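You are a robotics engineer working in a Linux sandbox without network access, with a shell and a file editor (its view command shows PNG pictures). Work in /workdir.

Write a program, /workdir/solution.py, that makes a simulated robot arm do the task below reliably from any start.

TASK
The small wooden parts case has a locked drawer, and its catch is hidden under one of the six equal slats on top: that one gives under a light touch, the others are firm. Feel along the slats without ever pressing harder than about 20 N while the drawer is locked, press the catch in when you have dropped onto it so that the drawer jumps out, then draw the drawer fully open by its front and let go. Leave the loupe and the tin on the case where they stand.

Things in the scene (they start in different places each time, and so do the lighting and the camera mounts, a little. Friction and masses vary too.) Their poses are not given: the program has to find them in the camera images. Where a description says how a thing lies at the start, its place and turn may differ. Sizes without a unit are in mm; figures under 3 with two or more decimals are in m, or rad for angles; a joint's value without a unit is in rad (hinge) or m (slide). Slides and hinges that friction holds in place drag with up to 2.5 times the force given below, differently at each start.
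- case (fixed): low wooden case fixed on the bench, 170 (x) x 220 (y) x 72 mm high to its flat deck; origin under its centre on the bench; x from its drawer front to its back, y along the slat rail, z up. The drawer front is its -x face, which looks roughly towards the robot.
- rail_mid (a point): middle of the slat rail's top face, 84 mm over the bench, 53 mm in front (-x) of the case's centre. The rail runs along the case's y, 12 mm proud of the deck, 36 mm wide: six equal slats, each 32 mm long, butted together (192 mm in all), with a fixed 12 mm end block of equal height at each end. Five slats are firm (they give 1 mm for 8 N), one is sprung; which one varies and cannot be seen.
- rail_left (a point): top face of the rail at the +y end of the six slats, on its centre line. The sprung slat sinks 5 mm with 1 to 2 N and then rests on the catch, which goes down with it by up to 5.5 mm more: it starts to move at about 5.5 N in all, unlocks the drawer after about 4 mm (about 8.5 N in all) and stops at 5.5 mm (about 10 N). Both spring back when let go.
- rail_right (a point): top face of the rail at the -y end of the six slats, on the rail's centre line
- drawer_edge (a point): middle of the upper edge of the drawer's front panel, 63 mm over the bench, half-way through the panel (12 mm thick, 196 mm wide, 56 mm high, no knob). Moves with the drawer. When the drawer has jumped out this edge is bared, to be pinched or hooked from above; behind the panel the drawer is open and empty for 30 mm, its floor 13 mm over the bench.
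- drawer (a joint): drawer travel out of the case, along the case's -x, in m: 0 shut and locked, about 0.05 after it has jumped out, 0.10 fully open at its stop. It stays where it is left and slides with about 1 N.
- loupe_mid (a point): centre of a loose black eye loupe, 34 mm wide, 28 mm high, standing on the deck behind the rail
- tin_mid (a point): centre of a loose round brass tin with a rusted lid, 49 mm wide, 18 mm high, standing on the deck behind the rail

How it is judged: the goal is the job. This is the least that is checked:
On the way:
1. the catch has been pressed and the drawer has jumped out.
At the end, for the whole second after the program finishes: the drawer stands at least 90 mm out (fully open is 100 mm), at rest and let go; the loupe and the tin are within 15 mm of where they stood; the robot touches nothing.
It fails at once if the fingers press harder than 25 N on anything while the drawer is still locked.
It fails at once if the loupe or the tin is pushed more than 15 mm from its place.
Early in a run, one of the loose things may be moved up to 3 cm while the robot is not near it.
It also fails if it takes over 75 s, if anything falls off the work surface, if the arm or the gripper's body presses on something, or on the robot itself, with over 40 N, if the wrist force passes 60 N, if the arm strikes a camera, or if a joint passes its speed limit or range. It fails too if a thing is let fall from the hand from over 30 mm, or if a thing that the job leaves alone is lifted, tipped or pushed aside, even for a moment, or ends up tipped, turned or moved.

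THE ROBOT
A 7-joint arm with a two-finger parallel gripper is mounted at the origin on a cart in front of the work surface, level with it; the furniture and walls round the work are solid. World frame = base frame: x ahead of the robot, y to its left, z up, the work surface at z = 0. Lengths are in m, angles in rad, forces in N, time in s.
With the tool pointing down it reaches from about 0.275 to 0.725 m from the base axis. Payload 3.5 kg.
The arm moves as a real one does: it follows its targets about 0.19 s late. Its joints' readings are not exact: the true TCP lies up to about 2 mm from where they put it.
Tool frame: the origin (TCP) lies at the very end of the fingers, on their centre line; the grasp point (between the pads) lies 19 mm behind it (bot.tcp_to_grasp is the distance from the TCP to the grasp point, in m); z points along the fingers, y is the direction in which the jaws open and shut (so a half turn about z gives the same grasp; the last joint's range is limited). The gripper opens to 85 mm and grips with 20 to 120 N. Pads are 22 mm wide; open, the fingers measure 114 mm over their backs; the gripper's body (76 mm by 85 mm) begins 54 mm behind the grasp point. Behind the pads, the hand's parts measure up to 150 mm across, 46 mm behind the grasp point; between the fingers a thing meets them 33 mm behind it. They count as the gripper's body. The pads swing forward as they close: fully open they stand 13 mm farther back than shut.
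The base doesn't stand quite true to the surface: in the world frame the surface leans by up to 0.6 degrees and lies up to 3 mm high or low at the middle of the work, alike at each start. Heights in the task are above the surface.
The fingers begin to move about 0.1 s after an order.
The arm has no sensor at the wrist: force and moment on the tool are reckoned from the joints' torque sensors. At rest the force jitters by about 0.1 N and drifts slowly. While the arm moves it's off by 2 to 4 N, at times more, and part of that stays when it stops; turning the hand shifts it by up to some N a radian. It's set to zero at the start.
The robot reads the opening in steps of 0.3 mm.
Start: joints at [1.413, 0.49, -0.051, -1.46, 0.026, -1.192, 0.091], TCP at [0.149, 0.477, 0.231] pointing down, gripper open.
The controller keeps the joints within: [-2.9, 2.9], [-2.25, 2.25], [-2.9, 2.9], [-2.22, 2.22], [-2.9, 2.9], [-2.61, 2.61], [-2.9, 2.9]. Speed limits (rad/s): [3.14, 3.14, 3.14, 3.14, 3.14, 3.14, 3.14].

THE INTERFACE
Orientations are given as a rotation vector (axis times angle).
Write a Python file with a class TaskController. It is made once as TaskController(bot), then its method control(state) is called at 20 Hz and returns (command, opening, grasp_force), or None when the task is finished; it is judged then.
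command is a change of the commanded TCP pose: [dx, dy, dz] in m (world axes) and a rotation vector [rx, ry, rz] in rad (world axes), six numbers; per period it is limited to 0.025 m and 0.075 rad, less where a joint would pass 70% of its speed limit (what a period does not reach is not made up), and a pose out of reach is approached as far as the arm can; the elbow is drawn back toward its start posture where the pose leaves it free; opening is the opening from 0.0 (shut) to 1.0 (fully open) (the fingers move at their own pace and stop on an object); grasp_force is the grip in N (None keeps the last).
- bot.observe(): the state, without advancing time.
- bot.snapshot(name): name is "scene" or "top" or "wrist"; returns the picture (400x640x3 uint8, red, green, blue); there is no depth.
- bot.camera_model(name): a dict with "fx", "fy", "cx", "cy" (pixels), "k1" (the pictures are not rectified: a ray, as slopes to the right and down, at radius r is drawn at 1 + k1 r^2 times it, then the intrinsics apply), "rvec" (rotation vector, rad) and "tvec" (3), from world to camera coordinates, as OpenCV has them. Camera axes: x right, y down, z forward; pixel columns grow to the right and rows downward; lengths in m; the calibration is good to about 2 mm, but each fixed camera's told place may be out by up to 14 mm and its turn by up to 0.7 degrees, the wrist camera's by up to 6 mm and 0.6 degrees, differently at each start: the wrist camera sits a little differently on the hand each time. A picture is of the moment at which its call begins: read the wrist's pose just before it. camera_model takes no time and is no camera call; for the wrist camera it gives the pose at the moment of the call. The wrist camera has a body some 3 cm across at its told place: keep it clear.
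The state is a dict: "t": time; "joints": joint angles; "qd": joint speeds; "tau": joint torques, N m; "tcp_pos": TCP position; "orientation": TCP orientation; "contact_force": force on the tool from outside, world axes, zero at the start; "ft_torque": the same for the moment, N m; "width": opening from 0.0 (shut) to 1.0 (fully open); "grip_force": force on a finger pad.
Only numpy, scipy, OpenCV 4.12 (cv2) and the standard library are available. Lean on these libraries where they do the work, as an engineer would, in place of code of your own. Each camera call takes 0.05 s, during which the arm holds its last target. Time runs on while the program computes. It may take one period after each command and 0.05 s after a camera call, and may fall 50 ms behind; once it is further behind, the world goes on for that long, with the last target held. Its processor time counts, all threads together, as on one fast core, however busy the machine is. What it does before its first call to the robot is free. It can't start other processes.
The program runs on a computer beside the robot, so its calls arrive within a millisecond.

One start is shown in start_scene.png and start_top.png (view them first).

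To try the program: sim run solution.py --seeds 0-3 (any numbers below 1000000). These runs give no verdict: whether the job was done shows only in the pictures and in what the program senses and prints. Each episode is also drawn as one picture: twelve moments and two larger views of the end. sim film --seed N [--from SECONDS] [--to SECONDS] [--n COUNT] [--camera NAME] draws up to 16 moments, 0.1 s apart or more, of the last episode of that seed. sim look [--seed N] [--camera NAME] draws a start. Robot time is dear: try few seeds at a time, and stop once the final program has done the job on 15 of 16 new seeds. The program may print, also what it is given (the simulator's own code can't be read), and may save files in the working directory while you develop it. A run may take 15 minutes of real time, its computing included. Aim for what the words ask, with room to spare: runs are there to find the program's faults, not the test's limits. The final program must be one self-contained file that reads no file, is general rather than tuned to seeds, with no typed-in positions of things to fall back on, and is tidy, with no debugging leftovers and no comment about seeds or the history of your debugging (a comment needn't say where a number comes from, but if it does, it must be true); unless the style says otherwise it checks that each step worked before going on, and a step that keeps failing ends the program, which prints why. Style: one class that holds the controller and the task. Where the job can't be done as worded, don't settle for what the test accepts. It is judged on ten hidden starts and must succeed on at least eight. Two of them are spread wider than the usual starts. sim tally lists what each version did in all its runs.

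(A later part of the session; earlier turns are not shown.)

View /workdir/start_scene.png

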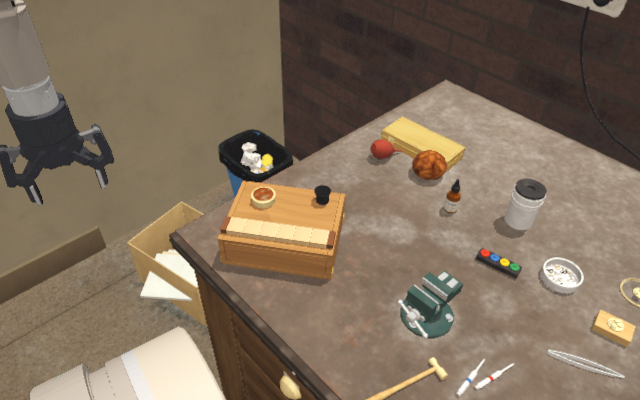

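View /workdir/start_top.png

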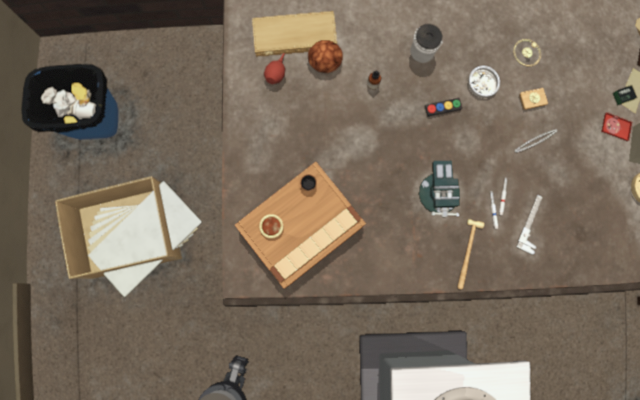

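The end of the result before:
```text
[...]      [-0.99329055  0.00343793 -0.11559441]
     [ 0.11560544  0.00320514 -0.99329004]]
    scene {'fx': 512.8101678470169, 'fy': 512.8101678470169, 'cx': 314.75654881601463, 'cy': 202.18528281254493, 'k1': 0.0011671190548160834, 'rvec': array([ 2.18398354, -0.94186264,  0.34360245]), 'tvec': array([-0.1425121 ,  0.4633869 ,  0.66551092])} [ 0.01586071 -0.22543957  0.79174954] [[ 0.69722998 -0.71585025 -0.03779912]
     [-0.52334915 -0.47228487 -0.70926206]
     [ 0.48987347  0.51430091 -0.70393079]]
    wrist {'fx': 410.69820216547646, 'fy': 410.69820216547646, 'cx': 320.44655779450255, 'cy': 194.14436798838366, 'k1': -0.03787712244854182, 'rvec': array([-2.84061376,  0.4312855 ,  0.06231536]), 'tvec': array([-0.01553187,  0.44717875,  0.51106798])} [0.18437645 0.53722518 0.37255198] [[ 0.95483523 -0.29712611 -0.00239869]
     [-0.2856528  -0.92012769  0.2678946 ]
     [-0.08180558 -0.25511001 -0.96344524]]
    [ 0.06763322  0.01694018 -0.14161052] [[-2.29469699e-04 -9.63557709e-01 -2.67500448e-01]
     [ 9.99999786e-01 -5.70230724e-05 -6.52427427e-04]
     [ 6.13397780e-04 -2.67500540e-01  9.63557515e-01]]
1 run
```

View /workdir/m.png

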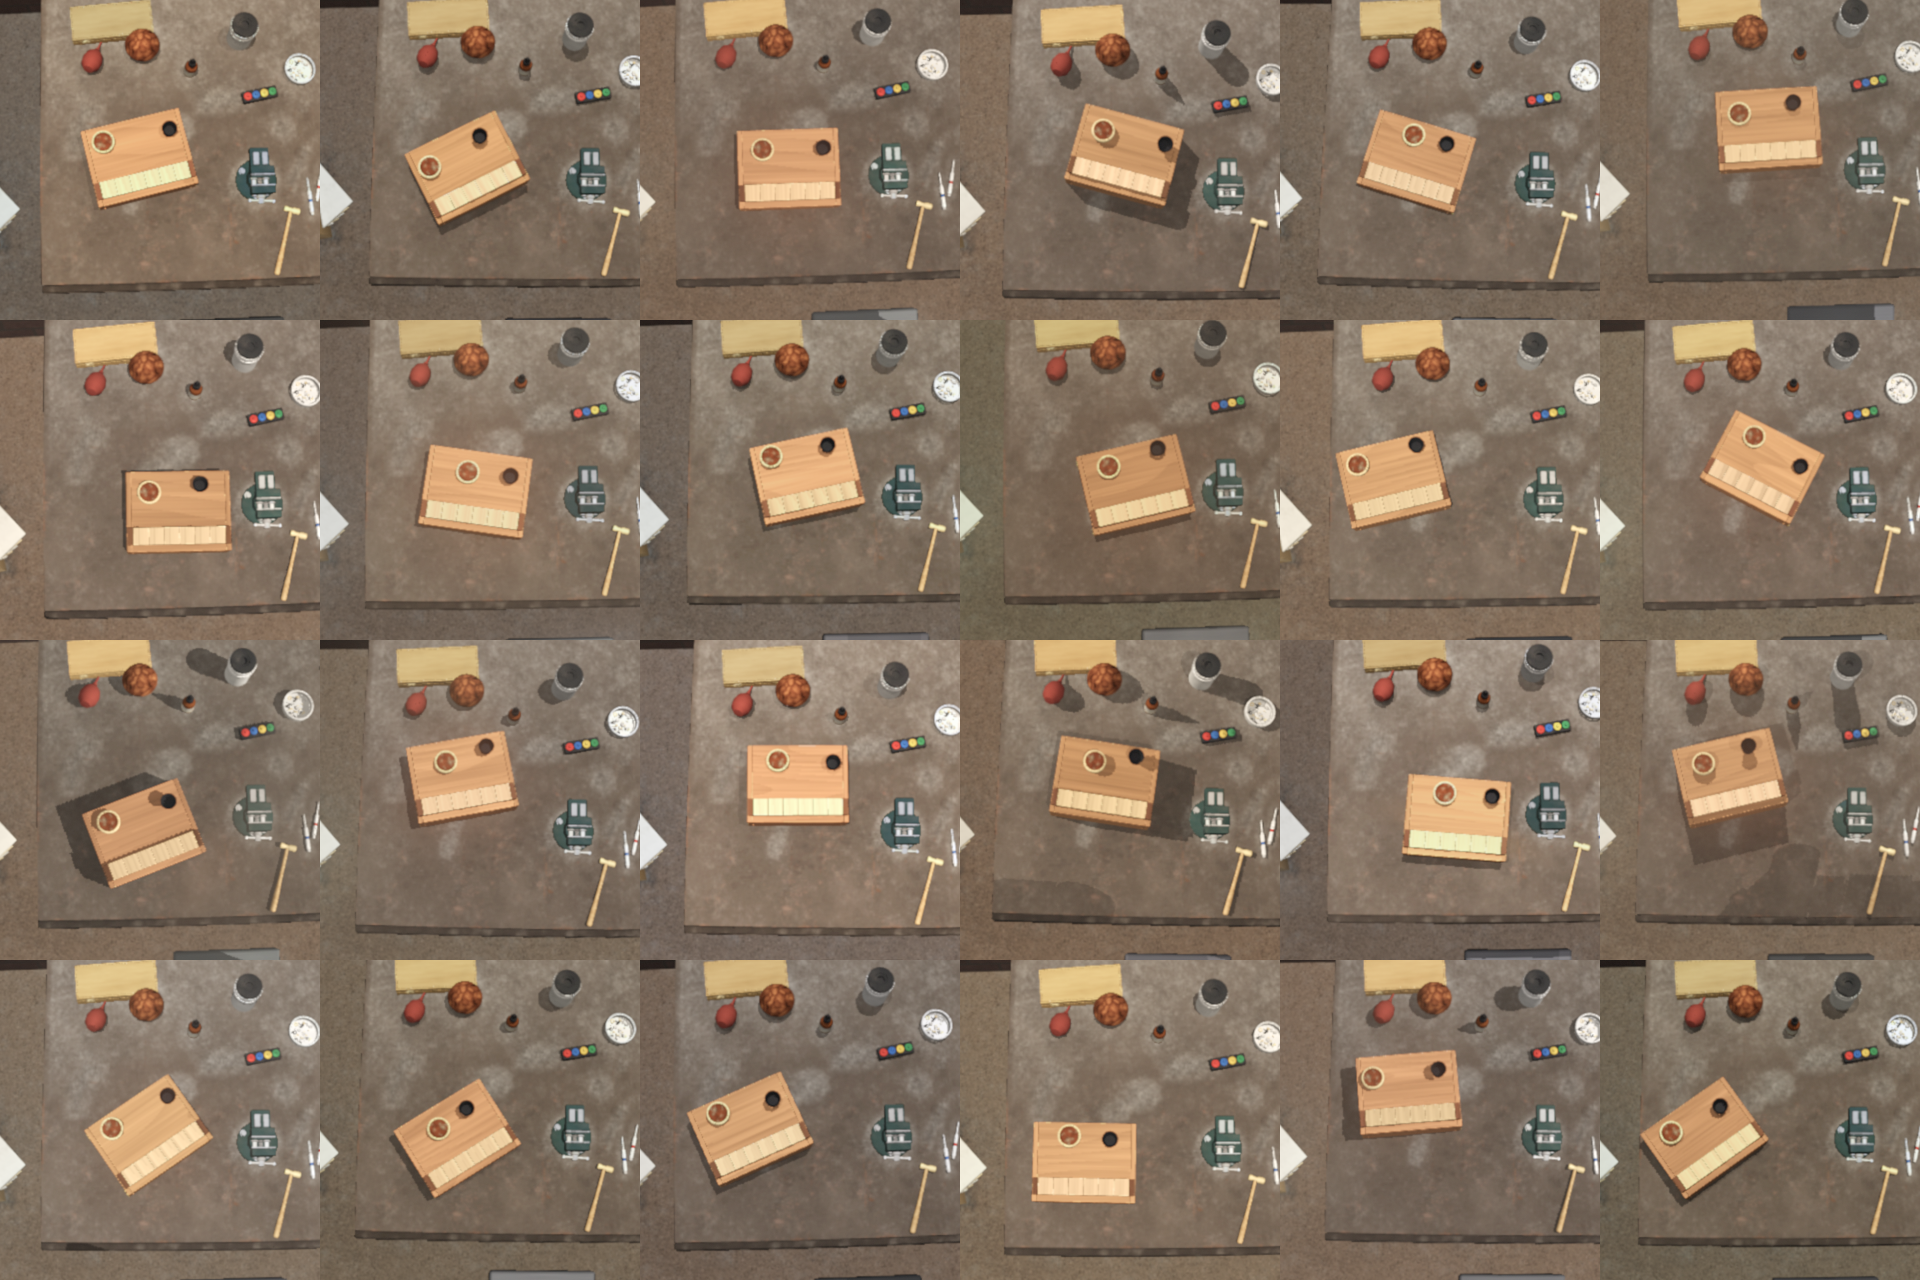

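```bash
cd /workdir; cat > dev/coarse.py <<'E'
import numpy as np, cv2, pickle, time
from scipy.spatial.transform import Rotation as R
cv2.setNumThreads(1)
def project(cam,P):
    q=P@R.from_rotvec(np.ravel(cam['rvec'])).as_matrix().T+np.ravel(cam['tvec'])
    s=q[...,:2]/q[...,2:]
    s=s*(1+cam['k1']*np.minimum((s*s).sum(-1,keepdims=True),1.0))
    return (s*[cam['fx'],cam['fy']]+[cam['cx'],cam['cy']]).astype(np.float32)
def coarse(img,cam):
    c=0.004
    X,Y=np.meshgrid(np.arange(0.1,0.95,c),np.arange(-0.5,0.8,c),indexing='ij')
    plan=cv2.remap(cv2.GaussianBlur(img,(0,0),0.7),project(cam,np.dstack([X,Y,0*X+0.078])),None,cv2.INTER_LINEAR,borderMode=cv2.BORDER_REPLICATE)
    def feat(p):
        p=p.astype(np.float32); return np.dstack([p[...,1],p[...,0]-p[...,2]])
    plan=feat(plan)
    n=38
    U,V=np.mgrid[-n:n+1,-n:n+1]*c
    res=[]
    for yaw in np.radians(np.arange(-90,120,4)):
        x=U*np.cos(yaw)+V*np.sin(yaw); y=-U*np.sin(yaw)+V*np.cos(yaw)
        T=np.full(x.shape+(3,),(125,105,90),np.uint8)
        T[(abs(x)<.085)&(abs(y)<.11)]=(220,155,105)
        T[(abs(x+.053)<.018)&(abs(y)<.108)]=(150,90,55)
        T[(abs(x+.053)<.018)&(abs(y)<.096)]=(245,215,160)
        _,s,_,(j,i)=cv2.minMaxLoc(cv2.matchTemplate(plan,feat(cv2.GaussianBlur(T,(0,0),.7)),cv2.TM_CCOEFF_NORMED))
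        res.append((s,X[i+n,j+n],Y[i+n,j+n],yaw))
    return max(res)
if __name__=='__main__':
    cam=pickle.load(open('dev/cam0.pkl','rb'))['top'][0]
    out=[]
    for i in list(range(1,9))+list(range(11,35)):
        im=cv2.imread(f'pics/look_{i}.png'); t=time.time(); r=coarse(im[...,::-1].copy(),cam)
        print(i,np.round(r[:3],3),round(np.degrees(r[3])),'bearing',round(np.degrees(np.arctan2(r[2],r[1]))),'r',round(np.hypot(r[1],r[2]),3),round(time.time()-t,2))
E
python3 dev/coarse.py
```

```text
1 [0.888 0.64  0.244] -2 bearing 21 r 0.685 0.26
2 [0.907 0.56  0.376] 46 bearing 34 r 0.675 0.24
3 [0.856 0.668 0.268] -2 bearing 22 r 0.72 0.25
4 [0.915 0.524 0.34 ] 10 bearing 33 r 0.625 0.25
5 [0.887 0.556 0.324] -2 bearing 30 r 0.644 0.26
6 [0.866 0.632 0.292] 6 bearing 25 r 0.696 0.26
7 [0.901 0.596 0.404] -6 bearing 34 r 0.72 0.25
8 [0.908 0.548 0.396] 10 bearing 36 r 0.676 0.25
11 [0.885 0.596 0.328] 14 bearing 29 r 0.68 0.25
12 [0.889 0.576 0.312] 26 bearing 28 r 0.655 0.25
13 [0.915 0.572 0.308] 2 bearing 28 r 0.65 0.25
14 [0.861 0.604 0.272] -14 bearing 24 r 0.662 0.25
15 [0.901 0.592 0.332] -18 bearing 29 r 0.679 0.25
16 [0.918 0.66  0.264] 2 bearing 22 r 0.711 0.25
17 [0.893 0.524 0.244] 2 bearing 25 r 0.578 0.25
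18 [0.904 0.568 0.292] -10 bearing 27 r 0.639 0.25
19 [0.884 0.6   0.268] 14 bearing 24 r 0.657 0.24
20 [0.903 0.58  0.252] 14 bearing 23 r 0.632 0.25
21 [0.893 0.592 0.384] 14 bearing 33 r 0.706 0.25
22 [0.9   0.62  0.276] -26 bearing 24 r 0.679 0.24
23 [0.874 0.52  0.316] 22 bearing 31 r 0.608 0.24
24 [0.893 0.64  0.32 ] 10 bearing 27 r 0.716 0.24
25 [0.866 0.628 0.288] 2 bearing 25 r 0.691 0.24
26 [0.851 0.632 0.316] -10 bearing 27 r 0.707 0.25
27 [0.87  0.552 0.248] -6 bearing 24 r 0.605 0.24
28 [0.882 0.644 0.348] 14 bearing 28 r 0.732 0.24
29 [0.921 0.56  0.308] 34 bearing 29 r 0.639 0.25
30 [0.894 0.552 0.332] 30 bearing 31 r 0.644 0.25
31 [0.893 0.576 0.388] 22 bearing 34 r 0.694 0.24
32 [0.912 0.5   0.36 ] -2 bearing 36 r 0.616 0.24
33 [0.889 0.652 0.348] 6 bearing 28 r 0.739 0.24
34 [0.888 0.556 0.4  ] 34 bearing 36 r 0.685 0.24
```

```bash
cd /workdir; cat > dev/p1.py <<'E'
E
sed '/^if __name__/,$d' dev/coarse.py > dev/p1.py; cat >> dev/p1.py <<'E'
def down(yaw): return R.from_euler('z',yaw)*R.from_euler('x',np.pi)
class TaskController:
    def __init__(s,bot):
        s.bot=bot; s.g=None; s.op=1.; s.log=[]; s.views=[]
    def control(s,st):
        s.st=st; s.log.append(st)
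        if s.g is None:
            s.p=st['tcp_pos'].copy(); s.r=R.from_rotvec(st['orientation']); s.g=s.run()
        c=next(s.g,None)
        return None if c is None else (c,s.op,20)
    def move(s,p,r,v=.25):
        p0,r0=s.p.copy(),s.r; dp=np.array(p)-p0; dr=(r*r0.inv()).as_rotvec()
        n=int(max(np.linalg.norm(dp)/v,np.linalg.norm(dr)/1.1,.2)*1.5*20)+1
        for d in np.diff([3*u*u-2*u**3 for u in np.linspace(0,1,n+1)]): yield np.r_[dp*d,dr*d]
        s.p=np.array(p); s.r=r
        for _ in range(12): yield np.zeros(6)
        print(round(s.st['t'],2),np.round((s.st['tcp_pos']-s.p)*1e3,2),np.round(s.st['joints'],2),np.round(s.st['contact_force'],2))
    def snap(s):
        s.views.append((s.bot.observe(),s.bot.camera_model('wrist'),s.bot.snapshot('wrist')))
    def run(s):
        sc,x,y,yaw=coarse(s.bot.snapshot('top'),s.bot.camera_model('top'))
        W=lambda *a: np.array([x,y,0])+R.from_euler('z',yaw).apply(a)
        yield from s.move(W(-.09,0.017,.21),down(yaw)); s.snap()
        yield from s.move(W(-.07,0,.21),down(yaw+np.pi/2)); s.snap()
        s.op=0
        yield from s.move(W(-.053,0,.14),down(yaw)); s.snap()
        b=np.arctan2(y,x)
        for r in (.72,.75,.78):
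            yield from s.move([r*np.cos(b),r*np.sin(b),.14],down(yaw),.05)
        pickle.dump(((x,y,yaw),s.views,s.log),open(f'dev/v_{int(x*1000)}_{int(y*1000)}.pkl','wb'))
E
sim run dev/p1.py --seeds 1-2; python3 -c "
import cv2,numpy as np,glob,pickle
cv2.imwrite('m.png',np.vstack([np.hstack([v[2][...,::-1] for v in pickle.load(open(f,'rb'))[1]]) for f in sorted(glob.glob('dev/v_*'))]))"
```

View /workdir/m.png

```text
seed 1: ran (17.78 s, 0.23 s of it while the program computed)
  peaks (forces smoothed over 0.04 s; joint_speed as a share of its limit): {'wrist_N': 0.66, 'joint_speed': 0.65}
  printed:
    2.93 [1.33 0.02 0.27] [ 0.77  0.62 -0.09 -1.32  0.05 -1.21 -0.12] [-3.63  0.66 -0.73]
    5.73 [ 1.28 -0.5   0.32] [ 0.58  0.58  0.19 -1.34 -0.11 -1.23 -1.6 ] [2.12 6.89 1.2 ]
    8.53 [ 1.22 -0.31  0.26] [ 0.75  0.78 -0.09 -1.25  0.07 -1.12 -0.15] [-2.25 -0.52  0.93]
    13.38 [ 0.92 -0.71 -0.46] [ 0.6   1.07  0.35 -0.58 -0.3  -1.53 -0.01] [-2.34 -0.24  1.44]
    14.93 [ 1.31 -0.71  0.18] [ 0.46  1.11  0.94 -0.5  -0.82 -1.71  0.06] [-2.67  0.18 -0.43]
    16.48 [-8.35 -6.21 -2.94] [ 0.31  1.26  1.76 -0.52 -1.57 -1.93  0.05] [-3.88 -1.19  0.2 ]
seed 2: ran (16.47 s, 0.23 s of it while the program computed)
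  peaks (forces smoothed over 0.04 s; joint_speed as a share of its limit): {'wrist_N': 0.57, 'joint_speed': 0.64}
  printed:
    3.67 [ 0.78 -0.46  0.28] [ 0.56  0.81 -0.02 -0.95  0.02 -1.39  0.57] [-1.38 -2.6   0.71]
    6.47 [ 1.25 -0.58  0.38] [ 0.37  0.74  0.28 -1.04 -0.19 -1.38 -0.92] [ 0.45 -0.08 -0.03]
    9.28 [ 1.24 -0.35  0.24] [ 0.47  0.91  0.04 -0.95 -0.04 -1.28  0.55] [-1.77 -2.31 -0.59]
    12.07 [ 0.86 -0.64 -0.26] [ 0.36  1.08  0.33 -0.56 -0.29 -1.53  0.57] [-1.81 -2.6   0.34]
    13.62 [ 1.24 -0.72  0.17] [ 0.21  1.11  0.96 -0.5  -0.84 -1.71  0.66] [-3.09 -2.36 -0.16]
    15.18 [-9.3  -4.53 -2.2 ] [ 0.06  1.26  1.76 -0.52 -1.57 -1.93  0.65] [-2.28 -1.26 -0.41]
seed 1 drawn, picture: /workdir/pics/film_3_1.png
seed 2 drawn, picture: /workdir/pics/film_3_2.png
2 run
```

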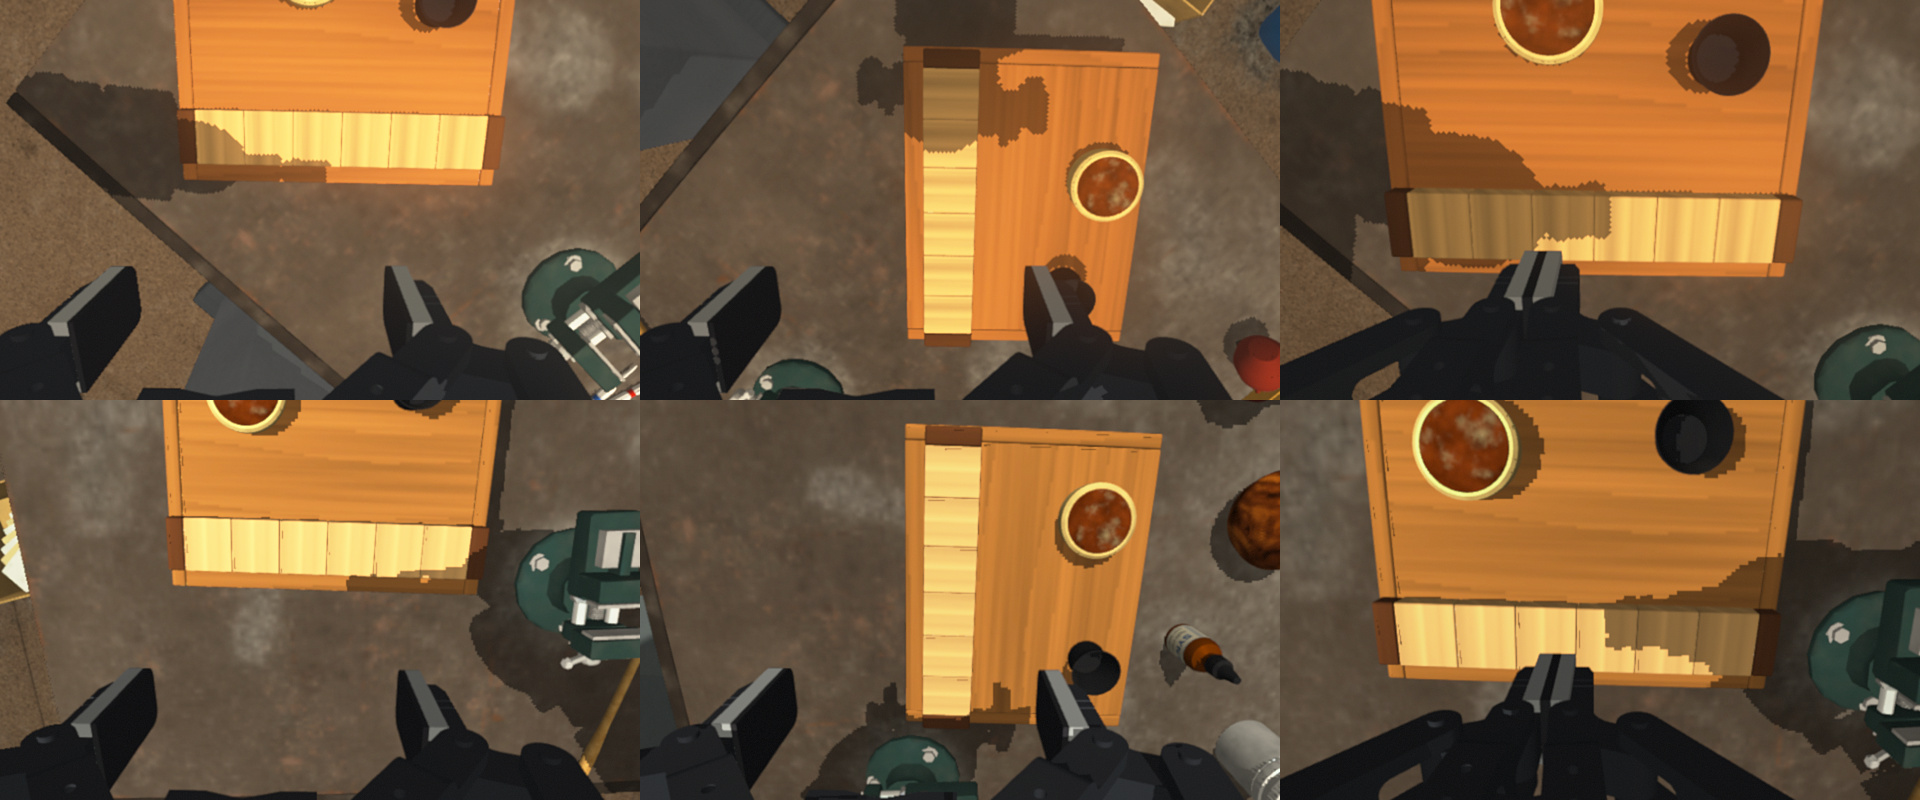

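```bash
cd /workdir; cat > dev/f.py <<'E'
import sys; sys.path.insert(0,'dev')
from coarse import *
import glob
rows=[]
for f in sorted(glob.glob('dev/v_*')):
    (x,y,yaw),views,log=pickle.load(open(f,'rb'))
    row=[]
    for st,cam,im in views[:2]:
        p=im.astype(np.float32)+1
        a=p[...,1]/p[...,0]; b=(p[...,1]-p[...,2])/(p[...,0]-p[...,2]+5); c=(p[...,0]-p[...,2])/(p[...,0]+p[...,2])
        rows.append(np.hstack([np.clip((a-.4)*400,0,255),np.clip(b*255,0,255),np.clip(c*350,0,255)]))
cv2.imwrite('m.png',np.vstack(rows[:3]))
E
python3 dev/f.py
```

View /workdir/m.png

```text
/workdir/dev/f.py:10: RuntimeWarning: divide by zero encountered in divide
  a=p[...,1]/p[...,0]; b=(p[...,1]-p[...,2])/(p[...,0]-p[...,2]+5); c=(p[...,0]-p[...,2])/(p[...,0]+p[...,2])
/workdir/dev/f.py:10: RuntimeWarning: invalid value encountered in divide
  a=p[...,1]/p[...,0]; b=(p[...,1]-p[...,2])/(p[...,0]-p[...,2]+5); c=(p[...,0]-p[...,2])/(p[...,0]+p[...,2])
[ WARN:0@0.212] global loadsave.cpp:1063 imwrite_ Unsupported depth image for selected encoder is fallbacked to CV_8U.
```

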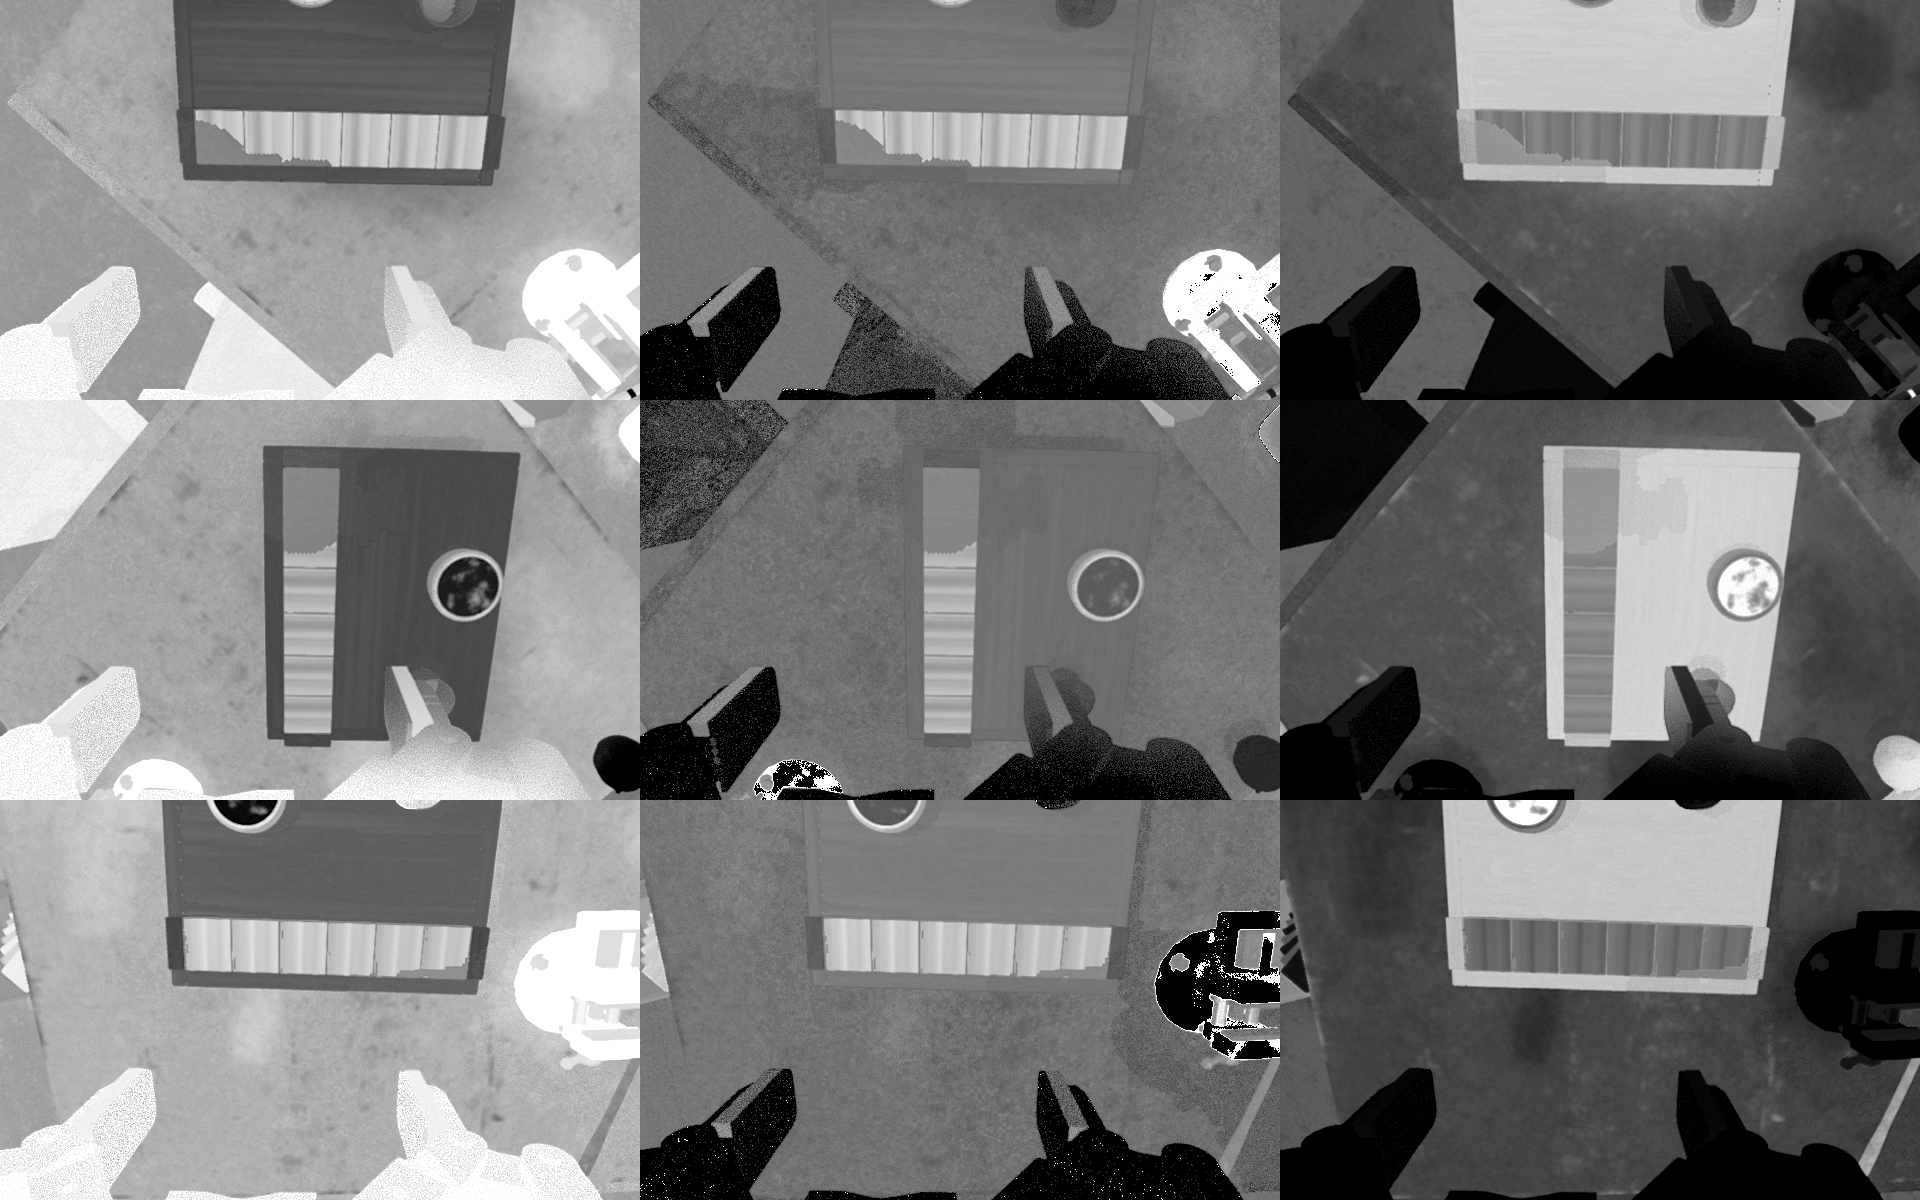

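```bash
cd /workdir; cat > dev/base.py <<'E'
import cv2
import numpy as np
from scipy.ndimage import gaussian_filter1d
from scipy.optimize import least_squares
from scipy.spatial.transform import Rotation

# The case in its own frame (m).
CASE_HALF = (0.085, 0.110)
DECK_Z = 0.072
RAIL_X, RAIL_Z = -0.053, 0.084
RAIL_HALF = (0.018, 0.096)
END_BLOCK = 0.012
SLATS_Y = 0.032 * (np.arange(6) - 2.5)

DT = 0.05
VIEW_Z = 0.36


class TaskController:
    def __init__(self, bot):
        cv2.setNumThreads(1)
        self.bot = bot
        self.state = bot.observe()
        self.pos = np.array(self.state["tcp_pos"], float)
        self.rot = Rotation.from_rotvec(self.state["orientation"])
        self.opening = 1.0
        self.origin, self.yaw = np.zeros(3), 0.0
        self.steps = self.task()

    def control(self, state):
        self.state = state
        try:
            command = next(self.steps)
        except StopIteration:
            return None
        return command, self.opening, 20.0

    def to_world(self, points):
        return np.asarray(points) @ Rotation.from_euler("z", self.yaw).as_matrix().T + self.origin

    def to_case(self, points):
        return (points - self.origin) @ Rotation.from_euler("z", self.yaw).as_matrix()

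    def hand(self, turn):
        return Rotation.from_euler("xz", [np.pi, self.yaw + turn])

    @staticmethod
    def camera_place(camera):
        return -Rotation.from_rotvec(camera["rvec"]).inv().apply(camera["tvec"])

    @staticmethod
    def grid(xs, ys, z):
        x, y = np.meshgrid(xs, ys, indexing="ij")
        return np.dstack([x, y, np.full_like(x, z)])

    @staticmethod
    def sample(image, camera, points):
        rays = points @ Rotation.from_rotvec(camera["rvec"]).as_matrix().T + camera["tvec"]
        slopes = rays[..., :2] / rays[..., 2:]
        slopes *= 1 + camera["k1"] * np.minimum((slopes ** 2).sum(-1, keepdims=True), 1.0)
        pixels = slopes * [camera["fx"], camera["fy"]] + [camera["cx"], camera["cy"]]
        return cv2.remap(image, pixels.astype(np.float32), None, cv2.INTER_LINEAR,
                         borderMode=cv2.BORDER_REPLICATE)

    def picture(self, name):
        camera = self.bot.camera_model(name)
        return self.bot.snapshot(name).astype(np.float32), camera

    @staticmethod
    def paleness(image):
        return (image[..., 1] + 1) / (image[..., 0] + 1)

    def find_case(self, image, camera):
        def features(rgb):
            rgb = cv2.GaussianBlur(rgb, (0, 0), 0.7)
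            return np.dstack([rgb[..., 1], rgb[..., 0] - rgb[..., 2]])

        cell, half = 0.004, 38
        bench = self.grid(np.arange(0.1, 1.0, cell), np.arange(-0.5, 0.8, cell), DECK_Z)
        plan = self.sample(features(image), camera, bench)
        span = np.arange(-half, half + 1) * cell
        patch = self.grid(span, span, 0.0)
        found = []
        for yaw in np.radians(np.arange(-88, 120, 4)):
            x, y, _ = np.moveaxis(patch @ Rotation.from_euler("z", yaw).as_matrix(), 2, 0)
            rail = abs(x - RAIL_X) < RAIL_HALF[0]
            drawing = np.full(patch.shape, (125, 105, 90), np.float32)
            drawing[(abs(x) < CASE_HALF[0]) & (abs(y) < CASE_HALF[1])] = (220, 155, 105)
            drawing[rail & (abs(y) < RAIL_HALF[1] + END_BLOCK)] = (150, 90, 55)
            drawing[rail & (abs(y) < RAIL_HALF[1])] = (245, 215, 160)
            _, score, _, (j, i) = cv2.minMaxLoc(
                cv2.matchTemplate(plan, features(drawing), cv2.TM_CCOEFF_NORMED))
            found.append((score, yaw, *bench[i + half, j + half, :2]))
        score, self.yaw, x, y = max(found)
        self.origin = np.array([x, y, 0.0])
        print('coarse',score,self.origin,self.yaw)
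        return score > 0.6

    def fit_rail(self, image, camera):
        pale = self.paleness(image)
        cell, rim = 0.001, 10
        middle = np.array([RAIL_X, 0.0, RAIL_Z])
        size = np.round(2 * np.array(RAIL_HALF) / cell).astype(int) + 1
        drawing = np.pad(np.ones(size, np.float32), rim)
        area = self.grid(np.arange(-0.075, 0.075, cell), np.arange(-0.155, 0.155, cell), 0.0)
        found = []
        for turn in np.radians(np.arange(-7.5, 8, 1.5)):
            points = area @ Rotation.from_euler("z", turn).as_matrix().T + middle
            plan = self.sample(pale, camera, self.to_world(points))
            _, score, _, (j, i) = cv2.minMaxLoc(cv2.matchTemplate(plan, drawing, cv2.TM_CCOEFF_NORMED))
            found.append((score, turn, *points[i + drawing.shape[0] // 2, j + drawing.shape[1] // 2]))
        score, turn, *centre = max(found)

        outline, normals = [], []
        for side in (-1, 1):
            for y in np.linspace(-0.93, 0.93, 40) * RAIL_HALF[1]:
                outline.append((side * RAIL_HALF[0], y, 0))
                normals.append((side, 0, 0))
            for x in np.linspace(-0.75, 0.75, 20) * RAIL_HALF[0]:
                outline.append((x, side * RAIL_HALF[1], 0))
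                normals.append((0, side, 0))
        outline, normals = np.array(outline), np.array(normals)
        across = np.linspace(-0.006, 0.006, 61)
        lines = outline[:, None] + normals[:, None] * across[:, None]
        lines = self.to_world(lines @ Rotation.from_euler("z", turn).as_matrix().T + centre)
        slope = gaussian_filter1d(self.sample(pale, camera, lines), 2.5, axis=1, order=1)
        edges = lines[np.arange(len(lines)), slope.argmin(1)]
        eye = self.camera_place(camera)

        def misfit(pose):
            points = eye + (edges - eye) * (pose[2] - eye[2]) / (edges[:, 2:] - eye[2])
            local = Rotation.from_euler("z", -pose[3]).apply(points - pose[:3])
            return ((local - outline) * normals).sum(1)

        fit = least_squares(misfit, [*self.to_world(centre), self.yaw + turn], loss="soft_l1", f_scale=0.0003, gtol=None)
        print('fit',round(score,2),np.round(fit.x,4),np.mean(abs(fit.fun)<.001),np.median(abs(fit.fun)))
        return fit.x

    def step(self, shift=(0, 0, 0), turn=(0, 0, 0)):
        self.pos = self.pos + shift
        self.rot = Rotation.from_rotvec(turn) * self.rot
        yield np.concatenate([shift, turn]).astype(float)

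    def wait(self, seconds):
        for _ in range(round(seconds / DT)):
            yield from self.step()

    def move(self, pos, rot=None, speed=0.2):
        shift = pos - self.pos
        turn = np.zeros(3) if rot is None else (rot * self.rot.inv()).as_rotvec()
        seconds = 1.5 * max(np.linalg.norm(shift) / speed, np.linalg.norm(turn) / 1.0, 0.15)
        u = np.linspace(0, 1, int(seconds / DT) + 2)
        for share in np.diff(3 * u ** 2 - 2 * u ** 3):
            yield from self.step(shift * share, turn * share)

    def view(self, eye, turn):
        mount = Rotation.from_rotvec(self.state["orientation"]).inv().apply(
            self.camera_place(self.bot.camera_model("wrist")) - self.state["tcp_pos"])
        yield from self.move(self.to_world(eye) - self.hand(turn).apply(mount), self.hand(turn))
        yield from self.wait(0.6)
        return self.picture("wrist")

    def locate(self):
        self.find_case(*self.picture("top"))
        yield from self.step()
        fits, hands = [], []
        for eye, turn in (((RAIL_X, 0.06, VIEW_Z+.02), np.pi / 2), ((RAIL_X, 0.0, VIEW_Z+.02), 0.0)):
            fit = self.fit_rail(*(yield from self.view(eye, turn)))
            fits.append(fit); hands.append(self.rot.as_matrix()[:2, :2])
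            self.place_rail(fit)
        system = np.block([[np.eye(2), hand] for hand in hands])
        pose = np.mean(fits, 0)
        sol = np.linalg.solve(system, np.concatenate([fit[:2] for fit in fits]))
        print(sol)
        pose[:2] = sol[:2]
        self.place_rail(pose)

    def place_rail(self, pose):
        self.yaw = pose[3]
        self.origin = pose[:3] - Rotation.from_euler("z", self.yaw).apply([RAIL_X, 0, 0])
        self.origin[2] = 0.0
E
cp dev/base.py dev/p2.py; cat >> dev/p2.py <<'E'

    def task(self):
        import pickle
        log=[];pics=[]
        yield from self.locate()
        self.opening=0
        yield from self.move(self.to_world([RAIL_X,SLATS_Y[0],RAIL_Z+.04]),self.hand(0))
        top=RAIL_Z+.008
        for k,y in enumerate(SLATS_Y):
            yield from self.move(self.to_world([RAIL_X,y,top]),speed=.08)
            yield from self.wait(.5)
            pics.append(self.picture('wrist'))
            f0=self.state['contact_force'][2]
            L=[]
            while self.pos[2]>RAIL_Z-.018:
                L.append([self.state['t'],self.pos[2]*1e3,self.state['tcp_pos'][2]*1e3,*self.state['contact_force']])
                if self.state['contact_force'][2]-f0>11: break
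                yield from self.step([0,0,-.004*DT])
            for _ in range(10):
                yield from self.step()
                L.append([self.state['t'],self.pos[2]*1e3,self.state['tcp_pos'][2]*1e3,*self.state['contact_force']])
            pics.append(self.picture('wrist'))
            log.append(np.array(L))
            yield from self.move(self.to_world([RAIL_X,y,top]),speed=.08)
        yield from self.move(self.pos+[0,0,.05])
        self.opening=1
        pics.append((yield from self.view((RAIL_X,0,VIEW_Z),0)))
        pics.append((yield from self.view((-.13,0.06,VIEW_Z),np.pi/2)))
        pics.append(self.picture('scene'))
        pickle.dump((log,pics,self.origin,self.yaw),open('dev/e2.pkl','wb'))
E
sim run dev/p2.py --seeds 3; python3 -c "
import cv2,numpy as np,pickle
np.set_printoptions(suppress=True,precision=2)
log,pics,_,_=pickle.load(open('dev/e2.pkl','rb'))
for L in log: print(L[::3])
I=[p[0][...,::-1].astype(np.uint8) for p in pics[1:12:2]+pics[12:]]
cv2.imwrite('m.png',np.vstack([np.hstack(I[3*k:3*k+3]) for k in range(3)]))"
```

View /workdir/m.png

```text
seed 3: ran (47.8 s, 0.25 s of it while the program computed)
  peaks (forces smoothed over 0.04 s; joint_speed as a share of its limit): {'wrist_N': 16.52, 'joint_speed': 0.31}
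  printed:
    coarse 0.9173498153686523 [0.5  0.32 0.  ] 0.20943951023931956
    fit 0.71 [0.4493 0.3208 0.0832 0.1969] 0.9833333333333333 0.00013931258471532038
    fit 0.89 [0.4493 0.3225 0.0825 0.1966] 1.0 0.00016821440835041238
    [ 0.45012198  0.32162848 -0.0005978  -0.00096019]
seed 3 drawn, picture: /workdir/pics/film_4_3.png
1 run
[[ 8.95 92.   91.36  0.24 -1.33 -1.65]
 [ 9.15 91.4  91.88  0.03 -1.49 -1.66]
 [ 9.3  90.8  91.64 -0.2  -1.3  -1.54]
 [ 9.45 90.2  91.11 -0.34 -1.55 -1.68]
 [ 9.6  89.6  90.56 -0.23 -1.5  -1.39]
 [ 9.75 89.   89.98  0.01 -1.65 -1.15]
 [ 9.9  88.4  89.39 -0.09 -1.64 -1.12]
 [10.05 87.8  88.81 -0.07 -1.4  -0.9 ]
 [10.2  87.2  88.26 -0.   -1.66 -0.79]
 [10.35 86.6  87.73 -0.13 -1.95 -1.  ]
 [10.5  86.   87.24 -0.53 -1.77 -0.77]
 [10.65 85.4  86.76 -0.44 -1.6  -1.24]
 [10.8  84.8  86.3  -0.24 -1.81 -1.04]
 [10.95 84.2  85.87 -0.39 -1.61 -0.96]
 [11.1  83.6  85.13 -0.   -1.81 -1.  ]
 [11.25 83.   84.13 -0.16 -1.88 -1.05]
 [11.4  82.4  83.45 -0.16 -1.95 -1.24]
 [11.55 81.8  82.81 -0.29 -1.97 -1.46]
 [11.7  81.2  82.2  -0.52 -1.94 -1.52]
 [11.85 80.6  81.59 -0.49 -1.99 -1.58]
 [12.   80.   81.13 -0.99 -1.77  0.83]
 [12.15 79.4  80.69 -2.07 -1.86  3.98]
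 [12.3  78.8  80.28 -2.96 -1.96  7.22]
 [12.45 78.4  79.9  -3.96 -2.16 10.28]
 [12.6  78.4  79.66 -4.53 -1.87 12.06]
 [12.75 78.4  79.55 -4.83 -2.07 12.81]
 [12.9  78.4  79.45 -5.04 -1.71 13.52]]
[[14.35 92.   92.21  0.42 -2.28 -1.35]
 [14.55 91.4  92.14  0.12 -2.28 -1.43]
 [14.7  90.8  92.1  -0.17 -2.01 -1.5 ]
 [14.85 90.2  91.93 -0.13 -2.45 -1.27]
 [15.   89.6  90.95 -0.52 -2.32 -1.56]
 [15.15 89.   90.11 -0.38 -2.64 -1.36]
 [15.3  88.4  89.46 -0.38 -2.43 -1.08]
 [15.45 87.8  88.82 -0.15 -2.81 -1.13]
 [15.6  87.2  88.2  -0.11 -2.5  -1.17]
 [15.75 86.6  87.6   0.84 -2.47 -0.92]
 [15.9  86.   86.99  0.56 -2.74 -0.61]
 [16.05 85.4  86.39  0.84 -2.93 -0.7 ]
 [16.2  84.8  85.79  0.63 -2.96 -0.52]
 [16.35 84.2  85.19  0.59 -2.96 -0.3 ]
 [16.5  83.6  84.59  0.31 -2.96 -0.23]
 [16.65 83.   83.99 -0.02 -2.78 -0.49]
 [16.8  82.4  83.39 -0.31 -3.03 -0.83]
 [16.95 81.8  82.79 -0.55 -2.59 -0.62]
 [17.1  81.2  82.19 -0.15 -2.5  -0.44]
 [17.25 80.6  81.59  0.12 -2.04  0.14]
 [17.4  80.   81.19 -1.3  -2.    3.3 ]
 [17.55 79.4  80.74 -2.11 -2.15  6.41]
 [17.7  78.8  80.36 -2.93 -2.12  9.45]
 [17.85 78.6  80.   -3.65 -2.   12.35]
 [18.   78.6  79.85 -3.98 -2.12 13.47]
 [18.15 78.6  79.83 -4.05 -2.24 13.8 ]]
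[[19.75 92.   92.3   0.28 -3.53 -0.35]
 [19.95 91.4  92.26  0.47 -3.25 -0.26]
 [20.1  90.8  92.02  0.44 -3.37 -0.42]
 [20.25 90.2  91.45 -0.16 -3.55 -0.33]
 [20.4  89.6  91.03 -0.53 -3.06 -0.43]
 [20.55 89.   90.24 -0.2  -2.98 -0.65]
 [20.7  88.4  89.48 -0.13 -2.81 -0.43]
 [20.85 87.8  88.84 -0.14 -2.92 -0.64]
 [21.   87.2  88.21  0.25 -2.56 -0.7 ]
 [21.15 86.6  87.6  -0.01 -2.56 -0.53]
 [21.3  86.   86.99  0.   -2.73 -0.02]
 [21.45 85.4  86.39  0.35 -2.91 -0.21]
 [21.6  84.8  85.79  0.16 -2.87 -0.25]
 [21.75 84.2  85.19  0.24 -2.72  0.  ]
 [21.9  83.6  84.59  0.53 -2.61  0.14]
 [22.05 83.   83.99  0.63 -2.49  0.04]
 [22.2  82.4  83.39  0.46 -2.6   0.04]
 [22.35 81.8  82.79  0.56 -2.47  0.35]
 [22.5  81.2  82.19  0.42 -2.42  0.2 ]
 [22.65 80.6  81.64 -0.05 -2.7   1.54]
 [22.8  80.   81.25 -0.94 -2.53  4.45]
 [22.95 79.4  80.81 -1.58 -2.61  7.95]
 [23.1  78.8  80.45 -2.44 -2.83 10.6 ]
 [23.25 78.6  80.09 -3.21 -2.64 13.31]
 [23.4  78.6  79.94 -3.42 -2.93 14.29]
 [23.55 78.6  79.93 -3.42 -2.9  14.45]]
[[25.15 92.   92.32  0.15 -2.48 -1.72]
 [25.35 91.4  92.29  0.16 -2.56 -1.8 ]
 [25.5  90.8  91.94  0.13 -2.46 -1.84]
 [25.65 90.2  91.42 -0.11 -2.39 -1.7 ]
 [25.8  89.6  91.01  0.02 -2.57 -1.39]
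 [25.95 89.   90.3   0.5  -2.26 -1.44]
 [26.1  88.4  89.49  0.41 -2.07 -1.73]
 [26.25 87.8  88.85  0.19 -1.92 -1.73]
 [26.4  87.2  88.21  0.27 -1.98 -1.44]
 [26.55 86.6  87.6   0.58 -1.76 -1.51]
 [26.7  86.   87.    0.42 -1.74 -1.36]
 [26.85 85.4  86.39  0.51 -2.04 -1.41]
 [27.   84.8  85.79  0.74 -2.1  -1.23]
 [27.15 84.2  85.19  0.86 -2.34 -1.15]
 [27.3  83.6  84.59  0.43 -2.63 -1.36]
 [27.45 83.   83.99  0.07 -2.57 -1.56]
 [27.6  82.4  83.39  0.1  -2.61 -1.78]
 [27.75 81.8  82.79  0.17 -2.93 -1.86]
 [27.9  81.2  82.19  0.14 -3.42 -1.56]
 [28.05 80.6  81.72 -0.77 -3.62  0.65]
 [28.2  80.   81.31 -1.81 -3.92  3.81]
 [28.35 79.4  80.89 -2.5  -4.16  6.98]
 [28.5  78.8  80.53 -3.44 -4.14  9.64]
 [28.65 78.8  80.22 -4.03 -4.19 11.98]
 [28.8  78.8  80.15 -4.31 -4.16 12.61]
 [28.95 78.8  80.14 -4.3  -4.17 12.64]]
[[30.45 92.   92.33  1.1  -3.31 -0.49]
 [30.65 91.4  92.31  0.91 -3.2  -0.61]
 [30.8  90.8  91.91  0.81 -2.89 -0.51]
 [30.95 90.2  91.42  0.81 -2.72 -0.02]
 [31.1  89.6  91.02  0.79 -2.72 -0.28]
 [31.25 89.   90.32  0.73 -2.8  -0.27]
 [31.4  88.4  89.49  0.68 -2.4  -0.38]
 [31.55 87.8  88.86  0.75 -2.17 -0.51]
 [31.7  87.2  88.22  0.63 -2.47 -0.35]
 [31.85 86.6  87.6   0.51 -2.75 -0.08]
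 [32.   86.   87.    1.03 -2.27 -0.51]
 [32.15 85.4  86.39  0.84 -2.23 -0.52]
 [32.3  84.8  85.79  0.39 -2.12 -0.78]
 [32.45 84.2  85.19  0.28 -2.43 -0.73]
 [32.6  83.6  84.59  0.1  -2.74 -0.73]
 [32.75 83.   83.99  0.01 -2.42 -0.31]
 [32.9  82.4  83.39  0.45 -2.64 -0.36]
 [33.05 81.8  82.79  0.5  -2.11 -0.13]
 [33.2  81.2  82.19  0.31 -2.01  0.69]
 [33.35 80.6  81.67  0.11 -2.22  0.91]
 [33.5  80.   81.03 -0.17 -2.39  0.59]
 [33.65 79.4  80.42 -0.31 -2.24  0.62]
 [33.8  78.8  79.81 -0.13 -2.05  0.43]
 [33.95 78.2  79.21 -0.1  -1.94  0.4 ]
 [34.1  77.6  78.61 -0.1  -1.7   0.39]
 [34.25 77.   78.01  0.25 -1.74  0.64]
 [34.4  76.4  77.36 -0.07 -1.5   0.8 ]
 [34.55 75.8  77.11 -1.55 -2.07  6.04]
 [34.7  75.2  76.72 -2.41 -2.34  8.02]
 [34.85 74.6  76.21 -0.93 -2.47  3.3 ]
 [35.   74.   75.39 -1.59 -2.69  6.26]
 [35.15 73.4  74.97 -2.84 -2.73  8.51]
 [35.3  72.8  74.54 -3.83 -3.28 10.56]
 [35.45 72.8  73.63 -2.35 -2.71  7.4 ]
 [35.6  72.8  73.6  -2.08 -2.95  7.55]
 [35.75 72.8  73.61 -1.9  -3.25  7.67]]
[[37.35 92.   92.36  1.11 -2.74 -0.55]
 [37.55 91.4  92.33  1.46 -2.83 -0.71]
 [37.7  90.8  91.86  1.19 -3.   -0.98]
 [37.85 90.2  91.42  0.98 -3.08 -0.82]
 [38.   89.6  91.03  0.24 -2.61 -0.87]
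 [38.15 89.   90.35  0.49 -2.82 -0.6 ]
 [38.3  88.4  89.49  0.56 -3.54 -0.5 ]
 [38.45 87.8  88.86  0.51 -3.43 -0.64]
 [38.6  87.2  88.22  0.6  -3.53 -0.56]
 [38.75 86.6  87.6   1.04 -3.32 -0.62]
 [38.9  86.   86.99  0.62 -3.18 -0.56]
 [39.05 85.4  86.4   0.57 -2.85 -0.19]
 [39.2  84.8  85.81  0.76 -2.86  0.08]
 [39.35 84.2  85.21  0.92 -2.47  0.12]
 [39.5  83.6  84.56  0.88 -2.08 -0.07]
 [39.65 83.   83.97  0.69 -2.19  0.77]
 [39.8  82.4  83.38  0.5  -2.55  0.76]
 [39.95 81.8  82.78  0.09 -2.63  0.94]
 [40.1  81.2  82.21 -0.02 -2.61  1.57]
 [40.25 80.6  81.85 -1.09 -3.02  4.32]
 [40.4  80.   81.41 -2.25 -3.56  7.32]
 [40.55 79.4  81.07 -3.19 -4.19  9.9 ]
 [40.7  79.2  80.72 -4.34 -4.29 12.67]
 [40.85 79.2  80.59 -4.81 -4.29 13.73]
 [41.   79.2  80.58 -4.86 -4.34 13.88]]
```

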